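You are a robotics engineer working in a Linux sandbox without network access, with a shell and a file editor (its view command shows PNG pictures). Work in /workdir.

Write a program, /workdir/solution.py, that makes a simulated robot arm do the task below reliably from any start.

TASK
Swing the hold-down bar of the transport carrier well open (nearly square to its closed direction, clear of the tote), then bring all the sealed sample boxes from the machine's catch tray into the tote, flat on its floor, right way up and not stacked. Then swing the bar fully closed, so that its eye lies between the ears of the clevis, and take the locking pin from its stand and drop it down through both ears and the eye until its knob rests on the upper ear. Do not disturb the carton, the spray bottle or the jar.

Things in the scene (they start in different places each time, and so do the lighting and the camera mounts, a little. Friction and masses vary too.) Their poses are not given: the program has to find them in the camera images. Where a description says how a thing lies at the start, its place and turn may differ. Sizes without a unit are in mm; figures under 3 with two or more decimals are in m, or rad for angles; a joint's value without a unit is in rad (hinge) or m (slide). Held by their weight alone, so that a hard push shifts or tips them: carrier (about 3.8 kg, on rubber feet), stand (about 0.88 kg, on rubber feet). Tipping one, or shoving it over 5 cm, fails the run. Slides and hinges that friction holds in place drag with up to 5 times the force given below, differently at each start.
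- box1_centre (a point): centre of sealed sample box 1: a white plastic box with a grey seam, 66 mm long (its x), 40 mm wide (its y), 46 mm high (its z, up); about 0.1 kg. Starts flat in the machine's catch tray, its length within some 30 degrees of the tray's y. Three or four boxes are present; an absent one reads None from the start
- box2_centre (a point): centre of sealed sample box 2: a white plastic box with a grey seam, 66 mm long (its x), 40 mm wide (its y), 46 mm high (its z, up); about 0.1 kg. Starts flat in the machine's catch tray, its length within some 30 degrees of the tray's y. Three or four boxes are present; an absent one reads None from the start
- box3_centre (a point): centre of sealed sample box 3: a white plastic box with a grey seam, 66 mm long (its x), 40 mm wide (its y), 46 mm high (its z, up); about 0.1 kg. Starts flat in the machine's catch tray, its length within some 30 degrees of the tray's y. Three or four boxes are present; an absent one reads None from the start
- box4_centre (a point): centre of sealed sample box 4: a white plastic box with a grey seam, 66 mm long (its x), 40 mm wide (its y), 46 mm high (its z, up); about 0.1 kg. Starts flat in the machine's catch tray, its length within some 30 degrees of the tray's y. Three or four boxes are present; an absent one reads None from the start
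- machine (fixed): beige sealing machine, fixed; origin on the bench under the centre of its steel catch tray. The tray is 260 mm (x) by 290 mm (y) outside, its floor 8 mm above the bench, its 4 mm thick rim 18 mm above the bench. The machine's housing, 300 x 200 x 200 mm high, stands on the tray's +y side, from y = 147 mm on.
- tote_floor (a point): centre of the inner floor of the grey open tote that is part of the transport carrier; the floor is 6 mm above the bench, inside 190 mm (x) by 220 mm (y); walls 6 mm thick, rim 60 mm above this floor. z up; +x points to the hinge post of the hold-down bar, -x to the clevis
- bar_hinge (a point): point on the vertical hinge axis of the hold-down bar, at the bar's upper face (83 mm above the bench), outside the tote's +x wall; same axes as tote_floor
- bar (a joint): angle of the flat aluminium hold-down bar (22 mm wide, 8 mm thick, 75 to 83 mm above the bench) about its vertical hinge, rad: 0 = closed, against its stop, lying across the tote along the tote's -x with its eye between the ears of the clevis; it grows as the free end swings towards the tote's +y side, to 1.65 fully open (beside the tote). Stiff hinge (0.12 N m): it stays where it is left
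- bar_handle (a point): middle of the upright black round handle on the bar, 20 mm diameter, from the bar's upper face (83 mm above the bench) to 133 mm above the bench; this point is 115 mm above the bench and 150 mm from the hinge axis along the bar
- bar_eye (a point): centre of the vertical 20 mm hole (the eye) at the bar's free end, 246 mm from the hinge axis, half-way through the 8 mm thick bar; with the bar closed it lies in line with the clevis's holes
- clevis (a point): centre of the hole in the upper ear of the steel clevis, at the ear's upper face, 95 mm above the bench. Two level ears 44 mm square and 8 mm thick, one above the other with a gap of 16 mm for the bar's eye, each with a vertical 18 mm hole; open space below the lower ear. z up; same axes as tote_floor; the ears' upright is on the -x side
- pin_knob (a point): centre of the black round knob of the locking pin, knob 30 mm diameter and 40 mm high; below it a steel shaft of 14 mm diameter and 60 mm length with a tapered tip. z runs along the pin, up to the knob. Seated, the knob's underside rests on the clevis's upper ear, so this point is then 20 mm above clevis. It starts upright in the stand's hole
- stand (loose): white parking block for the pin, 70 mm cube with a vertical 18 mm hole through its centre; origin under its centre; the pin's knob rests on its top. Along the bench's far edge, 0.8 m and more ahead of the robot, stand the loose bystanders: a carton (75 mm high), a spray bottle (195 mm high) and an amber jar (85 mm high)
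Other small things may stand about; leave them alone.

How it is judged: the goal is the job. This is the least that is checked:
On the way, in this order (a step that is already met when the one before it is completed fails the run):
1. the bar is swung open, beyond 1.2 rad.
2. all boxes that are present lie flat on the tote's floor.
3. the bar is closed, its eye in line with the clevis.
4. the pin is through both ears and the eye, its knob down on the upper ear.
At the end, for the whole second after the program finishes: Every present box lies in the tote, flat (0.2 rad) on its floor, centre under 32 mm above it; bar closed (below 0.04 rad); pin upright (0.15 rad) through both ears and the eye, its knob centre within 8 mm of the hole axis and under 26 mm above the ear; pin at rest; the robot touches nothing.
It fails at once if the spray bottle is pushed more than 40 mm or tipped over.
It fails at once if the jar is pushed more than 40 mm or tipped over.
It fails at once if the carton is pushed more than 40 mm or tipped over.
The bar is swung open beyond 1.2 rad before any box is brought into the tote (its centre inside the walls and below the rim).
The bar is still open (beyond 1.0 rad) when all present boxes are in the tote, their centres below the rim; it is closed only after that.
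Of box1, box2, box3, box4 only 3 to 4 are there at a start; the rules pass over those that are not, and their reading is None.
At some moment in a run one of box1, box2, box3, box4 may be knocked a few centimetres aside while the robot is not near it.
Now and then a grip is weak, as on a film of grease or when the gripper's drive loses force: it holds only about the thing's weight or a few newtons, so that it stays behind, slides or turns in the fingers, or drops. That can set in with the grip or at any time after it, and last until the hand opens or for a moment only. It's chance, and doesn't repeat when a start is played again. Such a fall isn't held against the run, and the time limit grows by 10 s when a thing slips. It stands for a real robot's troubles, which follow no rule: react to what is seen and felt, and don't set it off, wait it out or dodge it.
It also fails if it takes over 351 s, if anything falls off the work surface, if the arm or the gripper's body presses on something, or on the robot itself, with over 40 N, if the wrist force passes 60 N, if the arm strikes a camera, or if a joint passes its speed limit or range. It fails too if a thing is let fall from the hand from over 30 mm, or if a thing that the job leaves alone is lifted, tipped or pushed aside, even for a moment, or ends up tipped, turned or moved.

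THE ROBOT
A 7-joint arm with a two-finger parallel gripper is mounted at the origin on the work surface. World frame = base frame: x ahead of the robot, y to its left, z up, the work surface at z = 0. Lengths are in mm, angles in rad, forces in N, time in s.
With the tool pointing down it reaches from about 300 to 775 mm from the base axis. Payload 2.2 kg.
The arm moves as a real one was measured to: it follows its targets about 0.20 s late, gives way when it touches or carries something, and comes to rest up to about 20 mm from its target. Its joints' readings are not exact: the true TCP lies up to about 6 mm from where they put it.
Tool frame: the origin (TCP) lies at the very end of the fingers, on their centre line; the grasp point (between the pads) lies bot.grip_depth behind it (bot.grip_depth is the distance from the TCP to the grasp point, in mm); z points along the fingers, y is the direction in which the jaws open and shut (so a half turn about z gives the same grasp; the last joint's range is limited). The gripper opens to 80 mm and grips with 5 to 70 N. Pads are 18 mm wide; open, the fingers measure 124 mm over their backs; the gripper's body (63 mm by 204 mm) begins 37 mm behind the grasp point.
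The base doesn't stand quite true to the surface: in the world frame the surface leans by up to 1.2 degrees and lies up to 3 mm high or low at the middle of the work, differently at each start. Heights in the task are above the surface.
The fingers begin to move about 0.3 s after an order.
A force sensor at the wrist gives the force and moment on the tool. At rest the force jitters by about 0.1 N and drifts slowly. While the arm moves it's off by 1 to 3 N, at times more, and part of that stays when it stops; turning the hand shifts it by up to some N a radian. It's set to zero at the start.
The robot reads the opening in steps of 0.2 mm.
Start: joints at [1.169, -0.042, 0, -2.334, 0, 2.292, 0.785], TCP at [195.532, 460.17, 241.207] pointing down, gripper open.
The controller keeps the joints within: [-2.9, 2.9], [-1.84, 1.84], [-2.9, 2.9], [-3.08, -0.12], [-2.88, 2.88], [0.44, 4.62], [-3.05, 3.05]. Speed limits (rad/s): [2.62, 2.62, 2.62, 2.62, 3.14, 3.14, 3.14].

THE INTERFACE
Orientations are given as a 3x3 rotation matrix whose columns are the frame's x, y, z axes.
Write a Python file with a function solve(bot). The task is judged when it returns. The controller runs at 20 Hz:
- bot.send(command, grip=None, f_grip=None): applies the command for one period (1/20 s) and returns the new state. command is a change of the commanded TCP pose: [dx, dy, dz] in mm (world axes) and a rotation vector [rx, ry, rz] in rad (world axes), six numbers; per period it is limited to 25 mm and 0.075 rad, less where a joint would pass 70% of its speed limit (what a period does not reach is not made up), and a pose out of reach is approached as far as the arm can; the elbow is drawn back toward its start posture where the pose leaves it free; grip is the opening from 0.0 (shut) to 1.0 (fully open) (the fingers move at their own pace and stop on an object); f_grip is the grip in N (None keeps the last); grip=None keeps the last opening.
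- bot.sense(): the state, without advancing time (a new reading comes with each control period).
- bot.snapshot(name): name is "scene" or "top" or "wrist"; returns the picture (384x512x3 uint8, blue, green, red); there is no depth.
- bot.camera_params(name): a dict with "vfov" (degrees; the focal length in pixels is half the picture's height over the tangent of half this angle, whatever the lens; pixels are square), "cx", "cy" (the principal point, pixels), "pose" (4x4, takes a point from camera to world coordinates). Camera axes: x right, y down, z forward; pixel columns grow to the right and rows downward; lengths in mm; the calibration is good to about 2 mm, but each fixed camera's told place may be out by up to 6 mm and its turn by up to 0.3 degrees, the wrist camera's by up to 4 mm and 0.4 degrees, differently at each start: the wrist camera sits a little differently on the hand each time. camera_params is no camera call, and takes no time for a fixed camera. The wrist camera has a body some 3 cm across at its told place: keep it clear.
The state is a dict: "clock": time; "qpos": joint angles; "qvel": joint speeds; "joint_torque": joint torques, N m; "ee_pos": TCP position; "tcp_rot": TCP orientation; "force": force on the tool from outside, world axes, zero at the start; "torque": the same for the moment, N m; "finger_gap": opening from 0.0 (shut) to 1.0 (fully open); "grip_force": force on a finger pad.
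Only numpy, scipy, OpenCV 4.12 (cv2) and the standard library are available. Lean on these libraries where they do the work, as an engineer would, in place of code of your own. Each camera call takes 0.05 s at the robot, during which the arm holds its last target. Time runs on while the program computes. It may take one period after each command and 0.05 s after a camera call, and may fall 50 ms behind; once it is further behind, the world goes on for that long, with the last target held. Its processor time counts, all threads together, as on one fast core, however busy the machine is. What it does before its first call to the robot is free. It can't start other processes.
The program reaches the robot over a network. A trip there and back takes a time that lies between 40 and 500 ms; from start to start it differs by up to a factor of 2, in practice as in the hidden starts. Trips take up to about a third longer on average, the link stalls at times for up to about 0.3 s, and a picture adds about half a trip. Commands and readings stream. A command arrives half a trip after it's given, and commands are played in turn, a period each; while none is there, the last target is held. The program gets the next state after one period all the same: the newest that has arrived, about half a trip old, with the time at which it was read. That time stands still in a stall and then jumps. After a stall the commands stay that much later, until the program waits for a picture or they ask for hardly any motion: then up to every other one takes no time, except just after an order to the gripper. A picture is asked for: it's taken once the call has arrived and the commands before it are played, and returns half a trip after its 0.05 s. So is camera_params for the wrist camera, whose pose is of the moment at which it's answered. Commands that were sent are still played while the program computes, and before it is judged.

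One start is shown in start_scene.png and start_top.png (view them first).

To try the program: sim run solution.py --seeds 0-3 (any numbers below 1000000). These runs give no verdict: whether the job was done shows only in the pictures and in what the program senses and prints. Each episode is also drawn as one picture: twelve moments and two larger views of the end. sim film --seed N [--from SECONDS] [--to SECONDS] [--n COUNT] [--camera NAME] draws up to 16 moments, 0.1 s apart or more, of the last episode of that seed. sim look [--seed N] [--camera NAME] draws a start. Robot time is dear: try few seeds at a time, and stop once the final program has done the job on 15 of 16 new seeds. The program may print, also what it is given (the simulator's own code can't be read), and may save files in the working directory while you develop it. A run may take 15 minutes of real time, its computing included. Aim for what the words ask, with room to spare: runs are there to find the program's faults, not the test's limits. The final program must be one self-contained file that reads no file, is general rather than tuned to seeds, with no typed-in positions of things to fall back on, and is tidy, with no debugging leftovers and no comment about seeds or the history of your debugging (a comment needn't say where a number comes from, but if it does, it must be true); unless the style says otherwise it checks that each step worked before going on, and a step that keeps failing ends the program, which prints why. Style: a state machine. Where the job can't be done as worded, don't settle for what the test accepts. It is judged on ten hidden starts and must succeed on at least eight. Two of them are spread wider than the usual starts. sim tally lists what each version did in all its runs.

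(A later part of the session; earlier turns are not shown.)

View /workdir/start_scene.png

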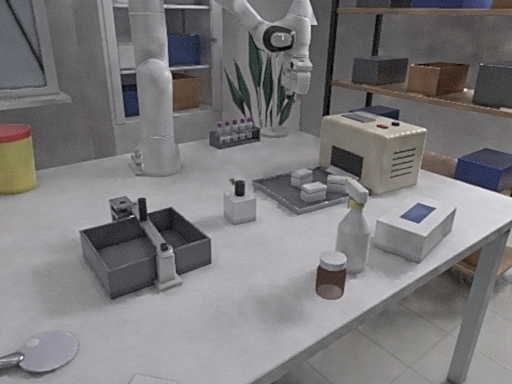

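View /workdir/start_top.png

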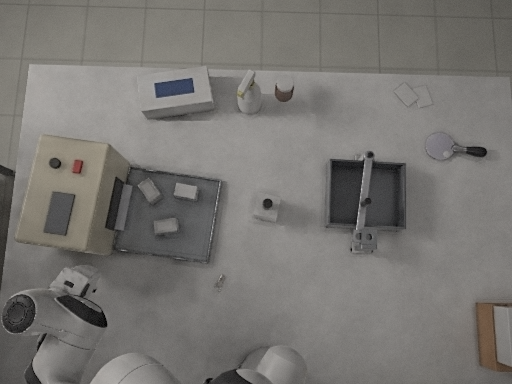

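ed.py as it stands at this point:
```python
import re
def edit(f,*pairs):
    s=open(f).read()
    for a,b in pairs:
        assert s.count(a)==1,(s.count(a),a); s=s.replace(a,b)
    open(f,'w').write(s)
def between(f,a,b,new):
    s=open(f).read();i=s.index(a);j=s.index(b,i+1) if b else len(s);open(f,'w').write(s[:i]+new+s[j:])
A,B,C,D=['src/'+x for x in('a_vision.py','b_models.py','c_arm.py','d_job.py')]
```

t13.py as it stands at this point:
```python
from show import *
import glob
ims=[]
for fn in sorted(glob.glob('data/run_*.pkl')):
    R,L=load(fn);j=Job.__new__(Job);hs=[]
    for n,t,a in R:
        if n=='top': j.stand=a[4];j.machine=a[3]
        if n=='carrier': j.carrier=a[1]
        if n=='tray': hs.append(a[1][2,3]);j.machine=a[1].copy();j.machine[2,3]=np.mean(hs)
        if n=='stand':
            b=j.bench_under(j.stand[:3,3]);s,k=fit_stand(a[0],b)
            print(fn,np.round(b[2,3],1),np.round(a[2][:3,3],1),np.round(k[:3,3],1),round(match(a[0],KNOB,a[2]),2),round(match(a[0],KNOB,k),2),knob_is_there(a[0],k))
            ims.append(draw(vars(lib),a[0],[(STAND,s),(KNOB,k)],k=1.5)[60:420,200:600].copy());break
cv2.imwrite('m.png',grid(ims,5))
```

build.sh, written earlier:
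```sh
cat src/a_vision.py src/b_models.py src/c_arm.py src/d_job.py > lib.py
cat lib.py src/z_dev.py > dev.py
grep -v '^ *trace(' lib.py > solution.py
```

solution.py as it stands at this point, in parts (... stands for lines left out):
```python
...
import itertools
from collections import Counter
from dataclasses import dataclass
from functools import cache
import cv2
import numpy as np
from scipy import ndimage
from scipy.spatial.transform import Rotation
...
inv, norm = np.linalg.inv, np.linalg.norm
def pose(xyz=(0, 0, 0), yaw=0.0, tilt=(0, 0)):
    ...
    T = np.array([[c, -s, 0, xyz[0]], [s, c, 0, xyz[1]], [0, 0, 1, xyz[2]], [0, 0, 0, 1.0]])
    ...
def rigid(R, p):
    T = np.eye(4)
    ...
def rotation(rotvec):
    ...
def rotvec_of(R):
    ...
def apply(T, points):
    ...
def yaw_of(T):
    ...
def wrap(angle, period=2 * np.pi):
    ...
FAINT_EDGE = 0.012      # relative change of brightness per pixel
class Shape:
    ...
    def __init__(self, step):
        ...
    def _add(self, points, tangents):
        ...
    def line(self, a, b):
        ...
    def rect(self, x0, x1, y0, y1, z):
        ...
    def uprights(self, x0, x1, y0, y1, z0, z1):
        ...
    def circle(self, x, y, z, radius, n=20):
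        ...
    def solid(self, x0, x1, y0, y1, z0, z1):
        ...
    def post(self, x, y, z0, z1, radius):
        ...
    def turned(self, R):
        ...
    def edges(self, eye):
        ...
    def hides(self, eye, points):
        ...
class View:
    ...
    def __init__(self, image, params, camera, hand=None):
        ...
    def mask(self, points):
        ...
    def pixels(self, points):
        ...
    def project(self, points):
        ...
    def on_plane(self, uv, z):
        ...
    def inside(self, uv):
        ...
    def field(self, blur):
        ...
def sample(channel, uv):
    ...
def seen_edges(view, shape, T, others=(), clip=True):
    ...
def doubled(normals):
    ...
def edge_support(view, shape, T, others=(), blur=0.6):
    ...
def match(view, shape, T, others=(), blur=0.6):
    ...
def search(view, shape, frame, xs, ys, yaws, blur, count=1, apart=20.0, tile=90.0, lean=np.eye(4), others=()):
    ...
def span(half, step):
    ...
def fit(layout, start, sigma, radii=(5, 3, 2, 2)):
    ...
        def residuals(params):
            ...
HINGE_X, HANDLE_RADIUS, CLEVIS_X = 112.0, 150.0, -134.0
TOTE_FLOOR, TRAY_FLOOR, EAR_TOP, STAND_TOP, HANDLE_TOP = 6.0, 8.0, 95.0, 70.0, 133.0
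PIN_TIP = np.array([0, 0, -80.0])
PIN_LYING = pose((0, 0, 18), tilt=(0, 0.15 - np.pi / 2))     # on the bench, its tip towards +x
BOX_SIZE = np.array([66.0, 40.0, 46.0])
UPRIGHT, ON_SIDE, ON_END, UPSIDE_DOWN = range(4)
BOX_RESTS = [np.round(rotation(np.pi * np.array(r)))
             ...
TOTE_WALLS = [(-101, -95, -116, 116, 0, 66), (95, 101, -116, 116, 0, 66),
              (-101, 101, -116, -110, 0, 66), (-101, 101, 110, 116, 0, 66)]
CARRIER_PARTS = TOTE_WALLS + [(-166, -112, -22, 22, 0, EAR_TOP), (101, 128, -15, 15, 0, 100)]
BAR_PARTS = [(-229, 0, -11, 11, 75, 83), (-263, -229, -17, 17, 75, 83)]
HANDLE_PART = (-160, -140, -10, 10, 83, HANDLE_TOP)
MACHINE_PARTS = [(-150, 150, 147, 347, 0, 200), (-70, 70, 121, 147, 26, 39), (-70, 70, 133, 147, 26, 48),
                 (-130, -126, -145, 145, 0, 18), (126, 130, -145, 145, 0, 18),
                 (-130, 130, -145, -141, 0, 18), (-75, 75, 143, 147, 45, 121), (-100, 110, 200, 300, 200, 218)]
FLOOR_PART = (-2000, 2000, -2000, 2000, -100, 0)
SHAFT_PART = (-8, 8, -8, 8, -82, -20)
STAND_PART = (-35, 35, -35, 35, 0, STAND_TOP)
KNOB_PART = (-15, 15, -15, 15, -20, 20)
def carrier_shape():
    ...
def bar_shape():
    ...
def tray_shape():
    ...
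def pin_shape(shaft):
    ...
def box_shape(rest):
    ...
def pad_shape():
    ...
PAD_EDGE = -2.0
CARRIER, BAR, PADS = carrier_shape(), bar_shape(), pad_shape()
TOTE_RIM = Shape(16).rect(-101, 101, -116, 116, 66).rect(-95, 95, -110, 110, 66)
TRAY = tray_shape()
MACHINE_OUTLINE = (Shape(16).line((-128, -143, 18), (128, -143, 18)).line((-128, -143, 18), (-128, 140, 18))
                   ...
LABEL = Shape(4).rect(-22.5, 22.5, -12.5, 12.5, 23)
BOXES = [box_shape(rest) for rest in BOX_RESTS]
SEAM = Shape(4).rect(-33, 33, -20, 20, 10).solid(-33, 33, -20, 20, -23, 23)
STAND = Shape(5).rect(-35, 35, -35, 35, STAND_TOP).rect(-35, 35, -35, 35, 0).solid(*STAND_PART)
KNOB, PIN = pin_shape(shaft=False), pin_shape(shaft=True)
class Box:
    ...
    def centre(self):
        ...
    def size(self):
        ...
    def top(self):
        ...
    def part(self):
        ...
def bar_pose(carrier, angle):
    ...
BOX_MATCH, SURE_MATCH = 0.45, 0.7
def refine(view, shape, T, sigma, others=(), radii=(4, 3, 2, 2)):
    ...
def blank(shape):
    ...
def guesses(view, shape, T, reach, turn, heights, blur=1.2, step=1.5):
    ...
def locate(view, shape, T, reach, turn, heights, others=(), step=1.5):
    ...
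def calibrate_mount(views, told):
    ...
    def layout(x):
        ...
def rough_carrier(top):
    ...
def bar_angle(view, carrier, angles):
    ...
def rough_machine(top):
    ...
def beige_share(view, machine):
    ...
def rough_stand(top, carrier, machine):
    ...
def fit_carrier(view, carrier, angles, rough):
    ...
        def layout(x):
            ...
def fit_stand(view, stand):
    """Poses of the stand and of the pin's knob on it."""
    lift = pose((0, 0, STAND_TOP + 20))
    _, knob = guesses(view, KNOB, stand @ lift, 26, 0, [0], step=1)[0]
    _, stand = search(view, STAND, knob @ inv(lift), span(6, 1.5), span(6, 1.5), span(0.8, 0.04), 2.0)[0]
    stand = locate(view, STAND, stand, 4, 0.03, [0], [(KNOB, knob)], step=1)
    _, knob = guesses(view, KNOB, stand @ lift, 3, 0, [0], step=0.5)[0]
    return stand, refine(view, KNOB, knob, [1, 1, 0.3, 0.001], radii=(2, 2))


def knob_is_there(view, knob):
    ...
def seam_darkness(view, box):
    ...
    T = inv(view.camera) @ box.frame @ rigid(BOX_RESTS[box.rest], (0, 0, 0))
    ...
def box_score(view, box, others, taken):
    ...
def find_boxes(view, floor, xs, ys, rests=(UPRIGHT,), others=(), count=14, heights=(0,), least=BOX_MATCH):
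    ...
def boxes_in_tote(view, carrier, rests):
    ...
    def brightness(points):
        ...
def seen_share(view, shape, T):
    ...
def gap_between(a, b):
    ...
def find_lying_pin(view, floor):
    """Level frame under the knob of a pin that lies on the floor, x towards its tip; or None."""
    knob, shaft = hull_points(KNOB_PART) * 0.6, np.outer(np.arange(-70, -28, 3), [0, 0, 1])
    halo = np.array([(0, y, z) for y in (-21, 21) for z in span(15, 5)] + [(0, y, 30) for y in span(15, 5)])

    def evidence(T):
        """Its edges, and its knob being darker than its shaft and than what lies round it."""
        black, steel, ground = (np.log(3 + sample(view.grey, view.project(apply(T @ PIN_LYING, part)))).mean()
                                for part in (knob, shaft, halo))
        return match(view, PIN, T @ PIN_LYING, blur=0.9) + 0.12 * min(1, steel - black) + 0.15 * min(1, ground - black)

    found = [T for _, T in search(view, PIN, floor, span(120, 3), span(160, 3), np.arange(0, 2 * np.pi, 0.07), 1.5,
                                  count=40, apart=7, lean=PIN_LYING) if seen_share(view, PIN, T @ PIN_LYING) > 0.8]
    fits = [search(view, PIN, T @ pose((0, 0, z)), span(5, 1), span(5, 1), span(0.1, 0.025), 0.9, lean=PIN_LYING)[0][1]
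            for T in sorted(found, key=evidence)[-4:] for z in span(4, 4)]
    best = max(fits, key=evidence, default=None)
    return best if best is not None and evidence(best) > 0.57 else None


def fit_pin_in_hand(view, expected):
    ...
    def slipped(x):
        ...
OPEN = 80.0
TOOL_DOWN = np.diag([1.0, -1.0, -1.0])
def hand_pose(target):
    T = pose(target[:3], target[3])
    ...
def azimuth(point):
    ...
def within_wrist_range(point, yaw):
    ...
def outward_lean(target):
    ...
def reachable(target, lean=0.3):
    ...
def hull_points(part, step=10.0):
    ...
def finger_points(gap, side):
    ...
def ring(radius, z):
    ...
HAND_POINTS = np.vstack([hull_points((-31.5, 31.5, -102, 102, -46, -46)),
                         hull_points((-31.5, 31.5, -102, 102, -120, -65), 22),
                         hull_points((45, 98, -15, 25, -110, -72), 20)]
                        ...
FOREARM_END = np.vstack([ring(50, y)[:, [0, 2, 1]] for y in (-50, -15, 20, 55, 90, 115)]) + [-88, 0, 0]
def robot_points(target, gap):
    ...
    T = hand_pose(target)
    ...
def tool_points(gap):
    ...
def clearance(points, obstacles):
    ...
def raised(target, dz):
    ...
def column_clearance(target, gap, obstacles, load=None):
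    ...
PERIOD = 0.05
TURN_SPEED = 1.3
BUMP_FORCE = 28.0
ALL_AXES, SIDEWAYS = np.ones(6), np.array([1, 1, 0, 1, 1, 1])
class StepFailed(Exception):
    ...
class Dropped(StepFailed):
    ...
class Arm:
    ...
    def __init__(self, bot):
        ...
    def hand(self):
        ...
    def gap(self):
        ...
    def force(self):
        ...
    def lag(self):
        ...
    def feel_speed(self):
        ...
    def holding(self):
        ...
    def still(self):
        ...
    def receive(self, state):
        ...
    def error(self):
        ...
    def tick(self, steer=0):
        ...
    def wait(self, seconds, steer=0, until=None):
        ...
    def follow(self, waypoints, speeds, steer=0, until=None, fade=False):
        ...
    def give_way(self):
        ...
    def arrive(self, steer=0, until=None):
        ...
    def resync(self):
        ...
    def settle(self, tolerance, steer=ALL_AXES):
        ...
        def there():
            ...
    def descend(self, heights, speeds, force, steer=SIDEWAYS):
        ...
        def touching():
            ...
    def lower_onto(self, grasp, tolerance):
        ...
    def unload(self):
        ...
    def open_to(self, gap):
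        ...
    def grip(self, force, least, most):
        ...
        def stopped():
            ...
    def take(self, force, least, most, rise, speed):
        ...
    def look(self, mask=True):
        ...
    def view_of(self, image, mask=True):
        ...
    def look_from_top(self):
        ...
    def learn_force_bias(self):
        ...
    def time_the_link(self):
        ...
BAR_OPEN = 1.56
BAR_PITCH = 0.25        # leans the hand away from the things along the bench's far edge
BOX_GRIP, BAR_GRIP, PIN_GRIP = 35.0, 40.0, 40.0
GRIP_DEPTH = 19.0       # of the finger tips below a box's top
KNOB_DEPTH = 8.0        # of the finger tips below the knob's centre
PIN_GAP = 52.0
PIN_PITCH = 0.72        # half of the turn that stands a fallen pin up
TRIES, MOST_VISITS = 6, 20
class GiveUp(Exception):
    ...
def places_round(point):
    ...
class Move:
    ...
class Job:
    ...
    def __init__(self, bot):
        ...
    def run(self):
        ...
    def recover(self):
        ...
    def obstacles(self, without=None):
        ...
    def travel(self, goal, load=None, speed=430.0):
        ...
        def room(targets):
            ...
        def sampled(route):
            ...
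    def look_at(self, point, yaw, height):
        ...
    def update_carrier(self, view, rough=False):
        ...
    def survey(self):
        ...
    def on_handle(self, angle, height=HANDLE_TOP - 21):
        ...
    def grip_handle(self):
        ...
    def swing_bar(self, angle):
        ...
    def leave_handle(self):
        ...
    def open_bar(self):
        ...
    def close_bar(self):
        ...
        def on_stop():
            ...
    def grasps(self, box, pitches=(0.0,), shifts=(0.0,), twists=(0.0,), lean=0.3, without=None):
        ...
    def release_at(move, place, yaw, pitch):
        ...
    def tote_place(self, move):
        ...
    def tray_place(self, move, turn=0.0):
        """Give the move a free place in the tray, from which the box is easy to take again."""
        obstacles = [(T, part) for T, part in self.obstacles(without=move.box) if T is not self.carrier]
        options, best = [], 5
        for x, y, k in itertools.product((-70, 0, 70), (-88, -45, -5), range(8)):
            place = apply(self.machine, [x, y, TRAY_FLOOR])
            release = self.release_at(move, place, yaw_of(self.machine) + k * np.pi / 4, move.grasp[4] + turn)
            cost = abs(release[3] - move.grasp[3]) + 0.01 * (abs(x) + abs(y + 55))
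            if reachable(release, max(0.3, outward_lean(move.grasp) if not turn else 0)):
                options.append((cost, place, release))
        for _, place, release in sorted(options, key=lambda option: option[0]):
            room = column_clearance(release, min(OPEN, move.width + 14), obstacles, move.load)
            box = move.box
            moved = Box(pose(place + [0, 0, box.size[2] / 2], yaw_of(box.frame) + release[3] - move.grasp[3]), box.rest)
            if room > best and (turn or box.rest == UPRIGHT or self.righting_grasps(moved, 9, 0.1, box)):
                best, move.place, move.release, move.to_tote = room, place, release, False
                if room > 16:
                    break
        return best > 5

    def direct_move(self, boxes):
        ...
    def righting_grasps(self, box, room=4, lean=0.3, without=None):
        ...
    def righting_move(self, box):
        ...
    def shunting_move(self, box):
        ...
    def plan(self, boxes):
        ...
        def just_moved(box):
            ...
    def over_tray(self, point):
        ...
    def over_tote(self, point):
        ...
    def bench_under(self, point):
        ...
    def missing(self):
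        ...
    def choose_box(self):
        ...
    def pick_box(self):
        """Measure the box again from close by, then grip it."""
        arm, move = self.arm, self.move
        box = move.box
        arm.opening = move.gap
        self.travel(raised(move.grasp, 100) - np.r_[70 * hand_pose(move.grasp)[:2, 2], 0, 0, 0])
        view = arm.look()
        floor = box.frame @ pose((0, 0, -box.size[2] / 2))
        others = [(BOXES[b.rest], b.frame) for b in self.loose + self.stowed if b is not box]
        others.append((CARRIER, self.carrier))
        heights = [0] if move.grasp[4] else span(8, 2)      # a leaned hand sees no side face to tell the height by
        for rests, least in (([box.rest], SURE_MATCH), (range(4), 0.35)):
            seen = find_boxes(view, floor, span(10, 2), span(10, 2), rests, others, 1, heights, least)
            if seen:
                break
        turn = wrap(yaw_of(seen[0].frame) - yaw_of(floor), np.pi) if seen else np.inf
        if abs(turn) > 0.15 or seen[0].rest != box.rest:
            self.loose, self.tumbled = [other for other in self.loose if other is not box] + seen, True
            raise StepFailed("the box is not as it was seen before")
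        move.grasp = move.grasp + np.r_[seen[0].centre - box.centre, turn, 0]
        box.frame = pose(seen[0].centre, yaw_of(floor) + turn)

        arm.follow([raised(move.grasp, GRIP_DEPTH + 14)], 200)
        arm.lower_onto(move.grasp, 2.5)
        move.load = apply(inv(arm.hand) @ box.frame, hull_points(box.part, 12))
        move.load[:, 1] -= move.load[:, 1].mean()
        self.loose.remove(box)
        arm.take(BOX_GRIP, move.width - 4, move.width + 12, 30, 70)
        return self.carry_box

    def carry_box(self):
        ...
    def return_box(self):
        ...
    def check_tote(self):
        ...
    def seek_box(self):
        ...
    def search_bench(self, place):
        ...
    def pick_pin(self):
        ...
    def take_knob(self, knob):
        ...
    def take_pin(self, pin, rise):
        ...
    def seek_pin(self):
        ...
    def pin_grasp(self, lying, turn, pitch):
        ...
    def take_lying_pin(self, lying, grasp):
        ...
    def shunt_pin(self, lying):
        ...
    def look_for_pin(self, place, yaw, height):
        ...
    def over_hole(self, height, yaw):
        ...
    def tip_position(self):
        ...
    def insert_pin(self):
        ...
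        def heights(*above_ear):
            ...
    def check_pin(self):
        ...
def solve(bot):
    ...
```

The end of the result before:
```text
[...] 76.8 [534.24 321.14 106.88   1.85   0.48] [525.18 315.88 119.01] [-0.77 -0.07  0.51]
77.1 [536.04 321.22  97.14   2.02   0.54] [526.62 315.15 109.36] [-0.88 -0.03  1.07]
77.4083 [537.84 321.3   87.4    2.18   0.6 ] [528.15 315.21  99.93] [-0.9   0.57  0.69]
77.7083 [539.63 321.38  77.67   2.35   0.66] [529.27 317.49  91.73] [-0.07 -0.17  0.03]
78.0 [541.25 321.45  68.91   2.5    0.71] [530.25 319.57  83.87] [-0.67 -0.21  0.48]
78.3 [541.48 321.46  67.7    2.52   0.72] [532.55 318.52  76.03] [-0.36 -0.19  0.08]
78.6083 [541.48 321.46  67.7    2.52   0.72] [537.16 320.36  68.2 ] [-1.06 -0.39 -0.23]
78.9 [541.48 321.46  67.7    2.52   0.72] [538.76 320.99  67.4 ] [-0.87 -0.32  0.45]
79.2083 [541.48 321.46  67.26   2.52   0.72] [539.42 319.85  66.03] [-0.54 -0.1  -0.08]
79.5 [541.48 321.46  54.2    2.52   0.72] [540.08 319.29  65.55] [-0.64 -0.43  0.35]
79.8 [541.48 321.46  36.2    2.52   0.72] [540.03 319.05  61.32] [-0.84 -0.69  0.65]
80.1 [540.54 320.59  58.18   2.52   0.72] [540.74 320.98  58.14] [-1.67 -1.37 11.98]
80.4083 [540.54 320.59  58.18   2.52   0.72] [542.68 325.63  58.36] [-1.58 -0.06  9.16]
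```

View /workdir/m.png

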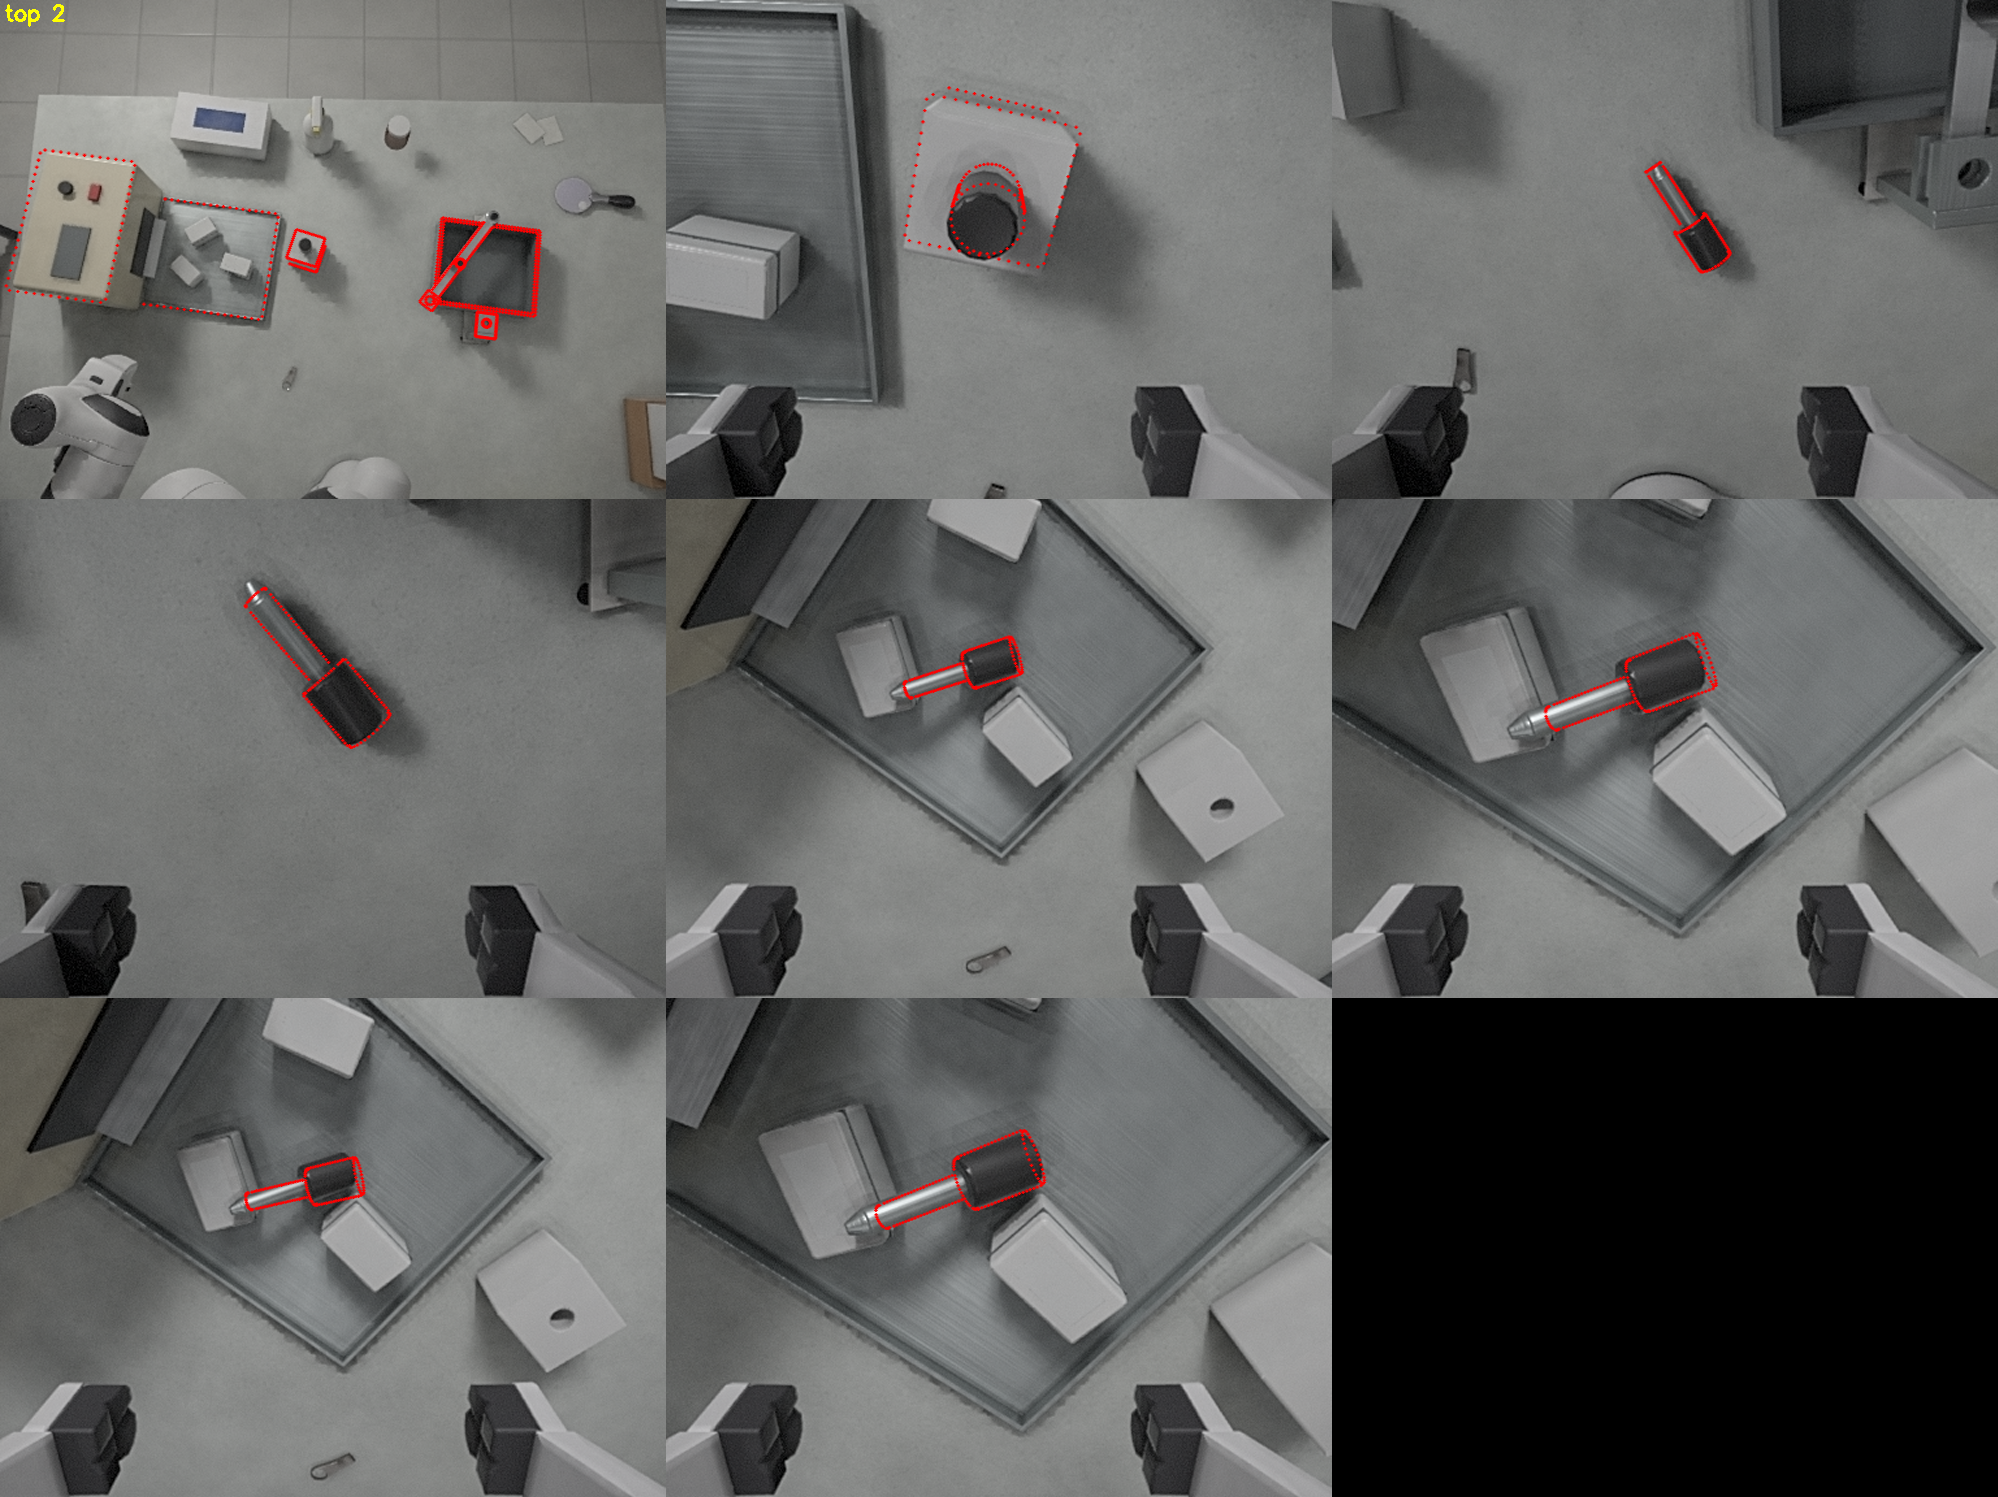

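```bash
cd /workdir && cat > e18.py <<'E'
from ed import *
edit(B,("guesses(view, KNOB, stand @ lift, 3, 0, [0], step=0.5)","guesses(view, KNOB, stand @ lift, 12, 0, [0], step=0.5)"),
('''        return match(view, PIN, T @ PIN_LYING, blur=0.9) + 0.12 * min(1, steel - black) + 0.15 * min(1, ground - black)''',
'''        contrast = 0.12 * min(1, steel - black) + 0.15 * min(1, ground - black)
        return match(view, PIN, T @ PIN_LYING, blur=0.9) + contrast'''),
('''    fits = [search(view, PIN, T @ pose((0, 0, z)), span(5, 1), span(5, 1), span(0.1, 0.025), 0.9, lean=PIN_LYING)[0][1]
''','''    fine = span(5, 1)
    fits = [search(view, PIN, T @ pose((0, 0, z)), fine, fine, span(0.1, 0.025), 0.9, lean=PIN_LYING)[0][1]
'''))
edit(D,('''            box = move.box
            moved = Box(pose(place + [0, 0, box.size[2] / 2], yaw_of(box.frame) + release[3] - move.grasp[3]), box.rest)
''','''            yaw = yaw_of(box.frame) + release[3] - move.grasp[3]
            moved = Box(pose(place + [0, 0, box.size[2] / 2], yaw), box.rest)
'''),("        options, best = [], 5\n","        box, options, best = move.box, [], 5\n"),
('"""Give the move a free place in the tray, from which the box is easy to take again."""','"""Give the move a free place in the tray, where the box is easy to take again or to set upright."""'))
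E
python e18.py; sh build.sh; python t13.py; sim run solution.py --seeds 100-103 > out.txt; grep -v ' s  \(cho\|pick_b\|carry\|check_t\)' out.txt | cut -c1-200
```

```text
data/run_16149228.pkl -2.9 [457.1 -25.2  85.1] [458.7 -25.2  89.3] 0.83 0.84 True
data/run_16799226.pkl -1.2 [464.1  88.7  90.9] [463.7  88.9  89.3] 0.72 0.73 True
data/run_16806634.pkl -4.7 [500.9 -17.9  88.8] [499.4 -17.6  83.4] 0.78 0.79 True
data/run_16850008.pkl -1.4 [421.1  70.9  92.2] [419.7  71.   89.1] 0.68 0.8 True
data/run_17472428.pkl -0.2 [464.6  88.6  91.2] [464.6  88.6  91.1] 0.61 0.61 True
data/run_17493127.pkl -0.3 [487.5  77.9  92.3] [488.   78.   93.8] 0.81 0.8 True
data/run_17599411.pkl 2.4 [454.9 150.6  94.1] [454.8 150.6  93.5] 0.73 0.74 True
data/run_18195140.pkl -4.9 [441.1 -27.   87.6] [440.2 -26.8  84.5] 0.78 0.82 True
data/run_18214727.pkl -4.4 [502.2  24.5  89. ] [501.6  24.4  86.9] 0.71 0.68 True
data/run_20147148.pkl 1.9 [454.4 150.9  92.9] [454.6 150.9  93.5] 0.74 0.74 True
data/run_20147978.pkl -1.8 [441.5  32.2 102.2] [436.2  32.2  89.9] 0.51 0.84 True
data/run_20188273.pkl 2.3 [439.9  91.6  94. ] [439.8  91.7  93.9] 0.68 0.68 True
data/run_20496941.pkl 5.8 [551.5 110.3  94.3] [548.4 112.4  94.1] 0.51 0.81 True
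seed 100: ran (138.96 s, 9.29 s of it while the program computed)
  peaks (forces smoothed over 0.04 s; joint_speed as a share of its limit): {'wrist_N': 12.65, 'joint_speed': 0.57}
  printed:
       0.1 s  survey
       7.3 s  open_bar
      94.8 s  close_bar
     109.7 s  pick_pin
     121.3 s  insert_pin
     136.0 s  check_pin
    Done after 137 s.
seed 101: stopped at 361.01 s: out of time (361.01 s, 18.18 s of it while the program computed)
  peaks (forces smoothed over 0.04 s; joint_speed as a share of its limit): {'wrist_N': 7.67, 'joint_speed': 0.55}
  printed:
       0.1 s  survey
       7.4 s  open_bar
              the grip is weak: gripping again
              the grip is weak: gripping again
              the grip is weak: gripping again
seed 102: ran (87.23 s, 19.02 s of it while the program computed)
  peaks (forces smoothed over 0.04 s; joint_speed as a share of its limit): {'wrist_N': 8.96, 'joint_speed': 0.55}
  printed:
       0.1 s  survey
       7.5 s  open_bar
              pick_box failed: the box is not as it was seen before
      52.4 s  recover
      56.1 s  seek_box
    Giving up: a box is missing and cannot be found.
seed 103: ran (144.18 s, 6.67 s of it while the program computed)
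  peaks (forces smoothed over 0.04 s; joint_speed as a share of its limit): {'wrist_N': 12.4, 'joint_speed': 0.59}
  printed:
       0.1 s  survey
       7.5 s  open_bar
              the grip is weak: gripping again
     101.8 s  close_bar
     116.0 s  pick_pin
     127.0 s  insert_pin
     141.3 s  check_pin
    Done after 143 s.
seed 100 drawn, picture: /workdir/pics/film_22_100.png
seed 101 drawn, picture: /workdir/pics/film_22_101.png
seed 102 drawn, picture: /workdir/pics/film_22_102.png
seed 103 drawn, picture: /workdir/pics/film_22_103.png
4 run
```

View /workdir/pics/film_22_101.png

View /workdir/pics/film_22_102.png

```bash
cd /workdir && sed -n '/seed 101: /,/seed 103: /p' out.txt | tr -s ' ' | tr '\n' '|' | cut -c1-3000
```

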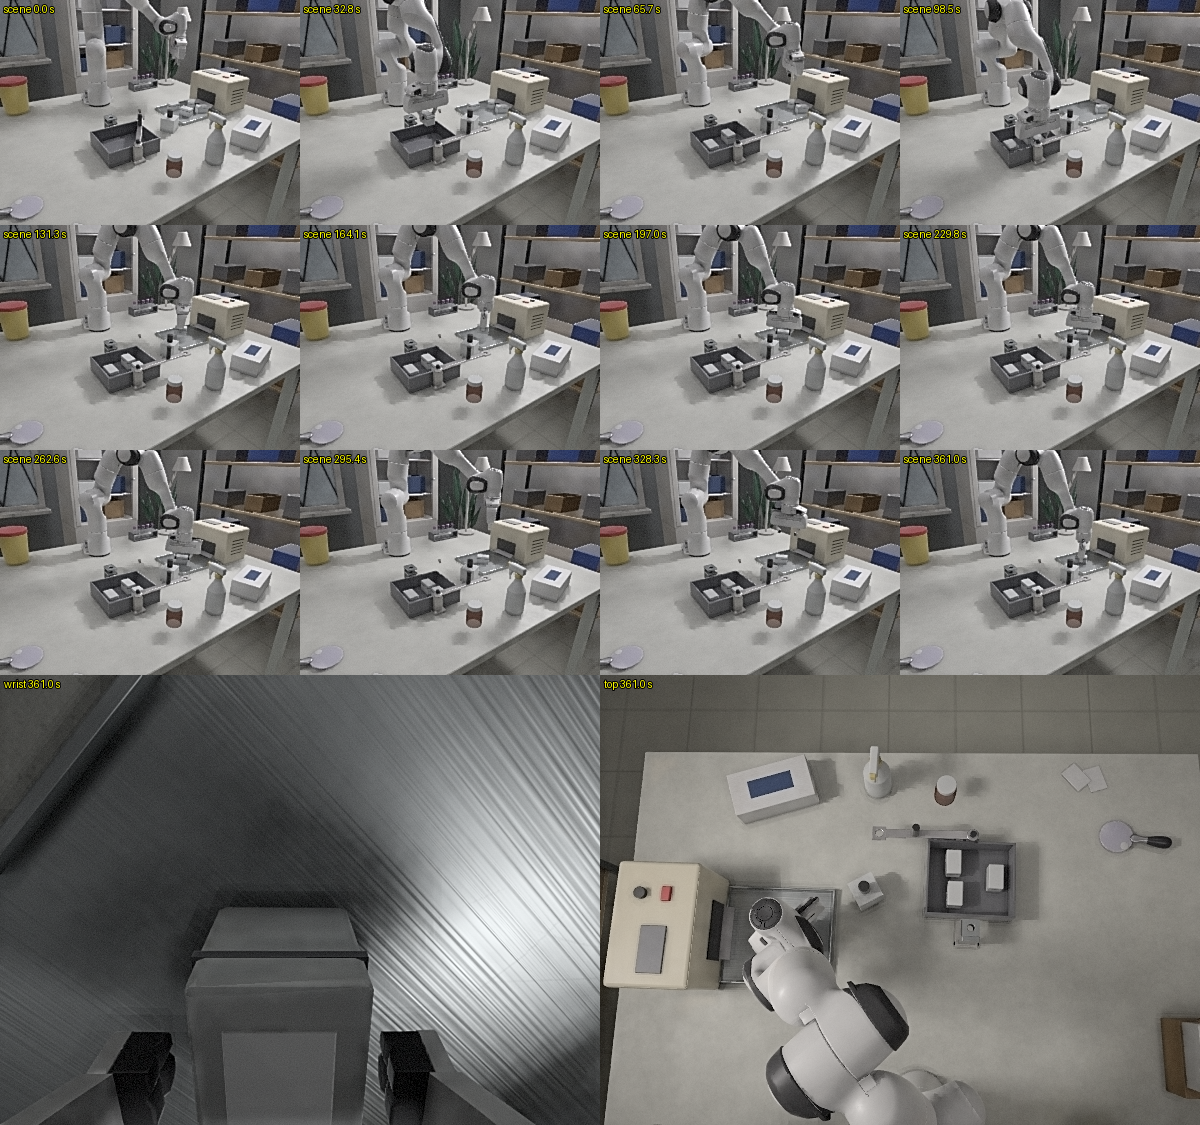

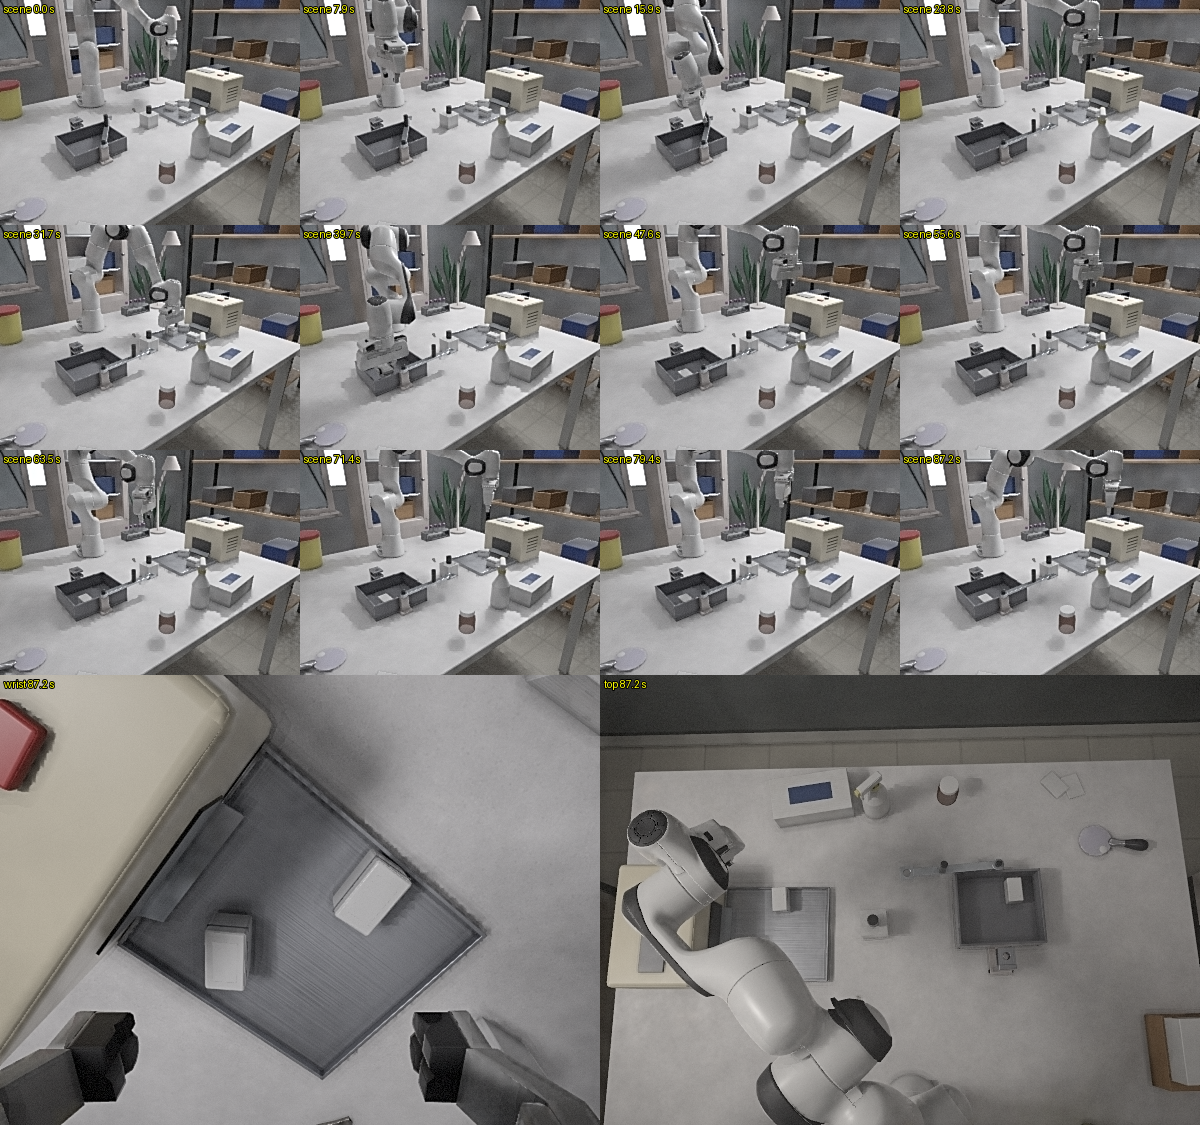

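```text
seed 101: stopped at 361.01 s: out of time (361.01 s, 18.18 s of it while the program computed)| peaks (forces smoothed over 0.04 s; joint_speed as a share of its limit): {'wrist_N': 7.67, 'joint_speed': 0.55}| printed:| 0.1 s survey| 7.4 s open_bar| 20.1 s choose_box| 22.9 s pick_box| 30.1 s carry_box| 38.4 s check_tote| 40.2 s choose_box| 43.3 s pick_box| 51.9 s carry_box| 59.2 s check_tote| 60.9 s choose_box| 63.7 s pick_box| the grip is weak: gripping again| 76.3 s carry_box| 82.4 s choose_box| 85.6 s pick_box| 92.8 s carry_box| 100.3 s check_tote| 102.1 s choose_box| 105.0 s pick_box| 113.7 s carry_box| 119.2 s choose_box| 121.1 s pick_box| 128.6 s carry_box| 133.4 s choose_box| 135.3 s pick_box| 144.1 s carry_box| 148.8 s choose_box| 152.3 s pick_box| 162.6 s carry_box| 167.6 s choose_box| 171.9 s pick_box| 180.7 s carry_box| 185.6 s choose_box| 189.0 s pick_box| the grip is weak: gripping again| 200.1 s carry_box| 204.9 s choose_box| 208.4 s pick_box| 216.1 s carry_box| 220.9 s choose_box| 222.9 s pick_box| 230.4 s carry_box| 235.2 s choose_box| 237.1 s pick_box| 244.6 s carry_box| 249.5 s choose_box| 251.4 s pick_box| 258.7 s carry_box| 263.6 s choose_box| 265.5 s pick_box| 273.1 s carry_box| 278.0 s choose_box| 279.9 s pick_box| 288.5 s carry_box| 293.6 s choose_box| 297.1 s pick_box| 304.5 s carry_box| 309.4 s choose_box| 311.3 s pick_box| 321.6 s carry_box| 326.3 s choose_box| 330.6 s pick_box| the grip is weak: gripping again| 343.3 s carry_box| 348.1 s choose_box| 352.4 s pick_box|seed 102: ran (87.23 s, 19.02 s of it while the program computed)| peaks (forces smoothed over 0.04 s; joint_speed as a share of its limit): {'wrist_N': 8.96, 'joint_speed': 0.55}| printed:| 0.1 s survey| 7.5 s open_bar| 20.9 s choose_box| 23.9 s pick_box| 33.5 s carry_box| 42.3 s check_tote| 44.2 s choose_box| 47.7 s pick_box| pick_box failed: the box is not as it was seen before| 52.4 s recover| 53.5 s choose_box| 56.1 s seek_box| Giving up: a box is missing and cannot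 be found.|seed 103: ran (144.18 s, 6.67 s of it while the program computed)|
```

```bash
cd /workdir && (cat lib.py; echo 'MOST_VISITS=7'; cat src/z_dev.py) > devs.py; sim run devs.py --seeds 101,102 > out.txt; grep -v ' carrier \| s  [cp]' out.txt | cut -c1-260
```

```text
seed 101: ran (145.27 s, 7.4 s of it while the program computed)
  peaks (forces smoothed over 0.04 s; joint_speed as a share of its limit): {'wrist_N': 7.72, 'joint_speed': 0.52}
  printed:
       0.1 s  survey
          .1.7 top [ 563.7 -133.1    0.3] y-0.047 | 0.585 | [408.4 374.7   6.4] y-0.006 | [530.  140.8   0. ] y0.500
       7.2 s  open_bar
          .22.8 tray [420.5 374.8  -8.1] y-0.009 | B0[387.8 437.8  22.8] y2.27 s0.87 B0[459.4 329.5  22.9] y0.28 s0.83 B0[363.7 314.8  22.9] y1.59 s0.82 B0[481.6 433.4  22.8] y1.16 s0.77
          .22.8 plan [459.36 329.52  26.93   0.28   0.  ] | [ 614.13 -182.43   39.54   -0.02    0.  ] | 40.000 | True | 13.774
          .24.9 box B0[459.4 329.5  22.9] y0.28 s0.83 | B0[455.8 331.3  25.1] y0.25 s0.88
          .36.8 set down -3.928 | [-1.53  0.58  4.09] | [-1.66  0.55 -7.07  0.    0.    0.  ] | 39.523
          .40.0 tote [ 567.5 -139.     1.7] y-0.027 | B0[ 575.8 -207.3   32.4] y0.00 s0.77
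          .43.1 tray [420.4 374.5  -8.5] y-0.009 | B0[363.5 314.7  22.5] y1.60 s0.86 B0[387.2 437.9  22.4] y2.25 s0.81 B0[481.8 433.1  22.5] y1.16 s0.71
          .43.1 plan [363.51 314.74  26.49   1.6    0.  ] | [523.61 -92.67  32.78  -0.03   0.  ] | 40.000 | True | 12.716
          .46.5 box B0[363.5 314.7  22.5] y1.60 s0.86 | B0[359.5 316.   20.7] y1.60 s0.93
          .57.7 set down -2.022 | [-1.37 -0.05  3.86] | [-1.34  0.57 -8.72  0.    0.   -0.  ] | 39.727
          .60.7 tote [ 567.3 -138.6    1.5] y-0.026 | B0[ 575.9 -206.9   32.2] y0.00 s0.82 B0[528.6 -99.5  28.8] y-0.04 s0.81
          .63.5 tray [419.8 375.4  -8.6] y-0.008 | B0[386.7 438.4  22.2] y2.27 s0.83 B0[480.8 434.4  22.3] y1.17 s0.73
          .63.5 plan [396.01 427.2   26.25  -0.88  -0.25] | [429.65 320.04  26.37  -0.79  -0.25] | 40.000 | False | 8.043
          .66.0 box B0[386.7 438.4  22.2] y2.27 s0.83 | B0[383.6 441.8  22.3] y-0.90 s0.81
          .75.8 set down 1.896 | [-0.86 -0.66  5.33] | [ -1.48  -1.39 -12.84  -0.01   0.     0.  ] | 39.727
          .79.0 tray [420.1 375.   -8.8] y-0.009 | B0[427.6 331.5  22.1] y2.39 s0.79 B0[481.5 433.5  22.2] y1.15 s0.76
          .79.0 plan [427.58 331.47  26.11  -0.75   0.  ] | [613.41 -90.63  34.47  -0.03   0.  ] | 40.000 | True | 13.407
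          .81.3 box B0[427.6 331.5  22.1] y2.39 s0.79 | B0[425. 334.  24.] y2.39 s0.75
          .92.7 set down 0.302 | [-1.73  0.32  4.85] | [ -1.97   0.74 -11.3    0.     0.01  -0.01] | 39.523
          .95.9 tote [ 567.4 -138.6    1.6] y-0.025 | B0[ 575.9 -206.8   32.3] y0.00 s0.86 B0[528.8 -99.6  29. ] y3.10 s0.84 B0[614.1 -94.4  30.4] y-0.01 s0.82
          .98.7 tray [419.7 375.4  -8.8] y-0.007 | B0[480.8 434.7  22.2] y1.17 s0.73
          .98.7 plan [475.08 421.29  26.19   1.17   0.25] | [409.05 320.16  26.21   0.78   0.25] | 40.000 | False | 7.586
          .101.8 box B0[480.8 434.7  22.2] y1.17 s0.73 | B0[477.3 434.   22.3] y1.16 s0.82
          .111.1 set down -0.481 | [-1.14 -0.66  4.66] | [  2.15   2.37 -10.52   0.     0.01  -0.  ] | 39.727
          .114.5 tray [419.8 375.2  -8.8] y-0.009 | B0[427.2 329.2  22.1] y0.80 s0.78
          .114.5 plan [427.2  329.16  26.13   2.37   0.  ] | [419.33 330.18  26.21   2.35   0.  ] | 66.000 | False | 10.000
          .118.2 box B0[427.2 329.2  22.1] y0.80 s0.78 | B0[426.9 329.3  22.2] y0.81 s0.90
          .126.6 set down 0.306 | [-1.91 -0.64  5.88] | [  2.45   1.2  -11.31  -0.     0.     0.  ] | 65.396
          .131.4 tray [419.8 375.1  -8.8] y-0.010 | B0[422.5 334.3  22.1] y0.78 s0.74
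          .131.4 plan [422.54 334.35  26.13   0.78   0.  ] | [419.32 330.1   26.19   0.78   0.  ] | 40.000 | False | 10.000
          .133.9 box B0[422.5 334.3  22.1] y0.78 s0.74 | B0[418.5 335.   20.4] y0.78 s0.92
          .142.5 set down -1.174 | [-1.61 -0.6   4.38] | [ 1.56  1.33 -9.83 -0.    0.   -0.  ] | 39.727
    Giving up: choose_box came round 7 times without the job getting done.
    saved data/run_21483089.pkl trips [0.16670000000000001, 0.1583, 0.16669999999999996]
seed 102: ran (94.83 s, 17.46 s of it while the program computed)
  peaks (forces smoothed over 0.04 s; joint_speed as a share of its limit): {'wrist_N': 8.96, 'joint_speed': 0.46}
  printed:
       0.1 s  survey
          .2.1 top [ 506.1 -246.2    1.5] y0.016 | 0.600 | [458.1 366.1  -0.5] y-0.004 | [471.4  92.    0. ] y0.100
       7.2 s  open_bar
          .23.6 tray [458.2 359.7  -0.3] y-0.008 | B0[548.1 344.7  30.9] y0.06 s0.95 B0[395.7 319.1  30.8] y0.13 s0.83 B0[407.4 412.1  30.6] y0.59 s0.74 B0[559.7 265.8  30.7] y1.63 s0.56
          .23.6 plan [395.71 319.14  34.78   0.13   0.  ] | [ 555.49 -295.11   31.47    0.04    0.  ] | 40.000 | True | 13.199
          .27.6 box B0[395.7 319.1  30.8] y0.13 s0.83 | B0[391.1 322.7  30.9] y0.14 s0.84
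          .40.4 set down -3.794 | [-1.12  0.72  3.76] | [-1.81  1.12 -7.21  0.    0.    0.  ] | 39.523
          .43.9 tote [ 505.1 -255.    -3.4] y0.027 | B0[ 554.8 -300.3   26. ] y0.05 s0.93
          .47.4 tray [458.5 359.3  -0.3] y-0.009 | B0[548.2 344.5  30.7] y0.07 s0.95 B0[407.4 411.7  30.5] y0.60 s0.71 B0[559.5 264.6  30.6] y1.65 s0.58
          .47.4 plan [559.51 264.6   34.65   1.65   0.  ] | [ 548.7  -204.77   29.89    0.03    0.  ] | 40.000 | True | 12.677
          .52.0 box B0[559.5 264.6  30.6] y1.65 s0.58
              pick_box failed: the box is not as it was seen before
      52.0 s  recover
          .55.7 tray [457.8 360.1  -0.3] y-0.009 | B0[547.6 345.2  30.8] y0.07 s0.94 B0[406.5 412.6  30.5] y0.61 s0.72 B0[564.9 263.6  30.7] y1.67 s0.46
          .55.7 plan [564.87 263.61  34.69  -1.47   0.  ] | [ 548.7  -204.77   29.89    0.03    0.  ] | 40.000 | True | 12.829
          .60.6 box B0[564.9 263.6  30.7] y1.67 s0.46
              pick_box failed: the box is not as it was seen before
      60.6 s  recover
          .64.2 tray [457.9 359.8  -0.3] y-0.008 | B0[547.8 345.1  30.8] y0.06 s0.94 B0[406.8 412.5  30.6] y0.61 s0.71 B0[565.1 264.5  30.6] y1.67 s0.46
          .64.2 plan [565.14 264.45  34.64  -1.47   0.  ] | [ 548.7  -204.77   29.89    0.03    0.  ] | 40.000 | True | 12.831
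          .68.8 box B0[565.1 264.5  30.6] y1.67 s0.46
              pick_box failed: the box is not as it was seen before
      68.8 s  recover
          .72.3 tray [457.9 359.9  -0.4] y-0.007 | B0[547.9 344.9  30.8] y0.06 s0.94 B0[406.7 412.6  30.5] y0.61 s0.69 B0[559.9 262.1  30.6] y1.64 s0.54
          .72.3 plan [559.94 262.12  34.62   1.64   0.  ] | [ 548.7  -204.77   29.89    0.03    0.  ] | 40.000 | True | 12.682
          .76.5 box B0[559.9 262.1  30.6] y1.64 s0.54
              pick_box failed: the box is not as it was seen before
      76.5 s  recover
          .80.2 tray [457.7 360.1  -0.3] y-0.008 | B0[547.7 345.2  30.8] y0.06 s0.95 B0[406.6 412.6  30.5] y0.60 s0.72 B0[559.4 265.4  30.6] y1.63 s0.57
          .80.2 plan [559.37 265.39  34.62   1.63   0.  ] | [ 548.7  -204.77   29.89    0.03    0.  ] | 40.000 | True | 12.687
          .84.5 box B0[559.4 265.4  30.6] y1.63 s0.57
              pick_box failed: the box is not as it was seen before
      84.5 s  recover
          .88.2 tray [457.8 360.   -0.3] y-0.008 | B0[547.6 345.1  30.8] y0.07 s0.95 B0[406.5 412.8  30.6] y0.61 s0.73 B0[561.1 267.   30.7] y1.55 s0.54
          .88.2 plan [561.12 267.    34.67   1.55   0.  ] | [ 548.7  -204.77   29.89    0.03    0.  ] | 40.000 | True | 12.755
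          .93.0 box B0[561.1 267.   30.7] y1.55 s0.54
              pick_box failed: the box is not as it was seen before
    Giving up: pick_box failed 6 times.
    saved data/run_21394491.pkl trips [0.20839999999999997, 0.20830000000000004, 0.19999999999999996]
seed 101 drawn, picture: /workdir/pics/film_24_101.png
seed 102 drawn, picture: /workdir/pics/film_24_102.png
2 run
```

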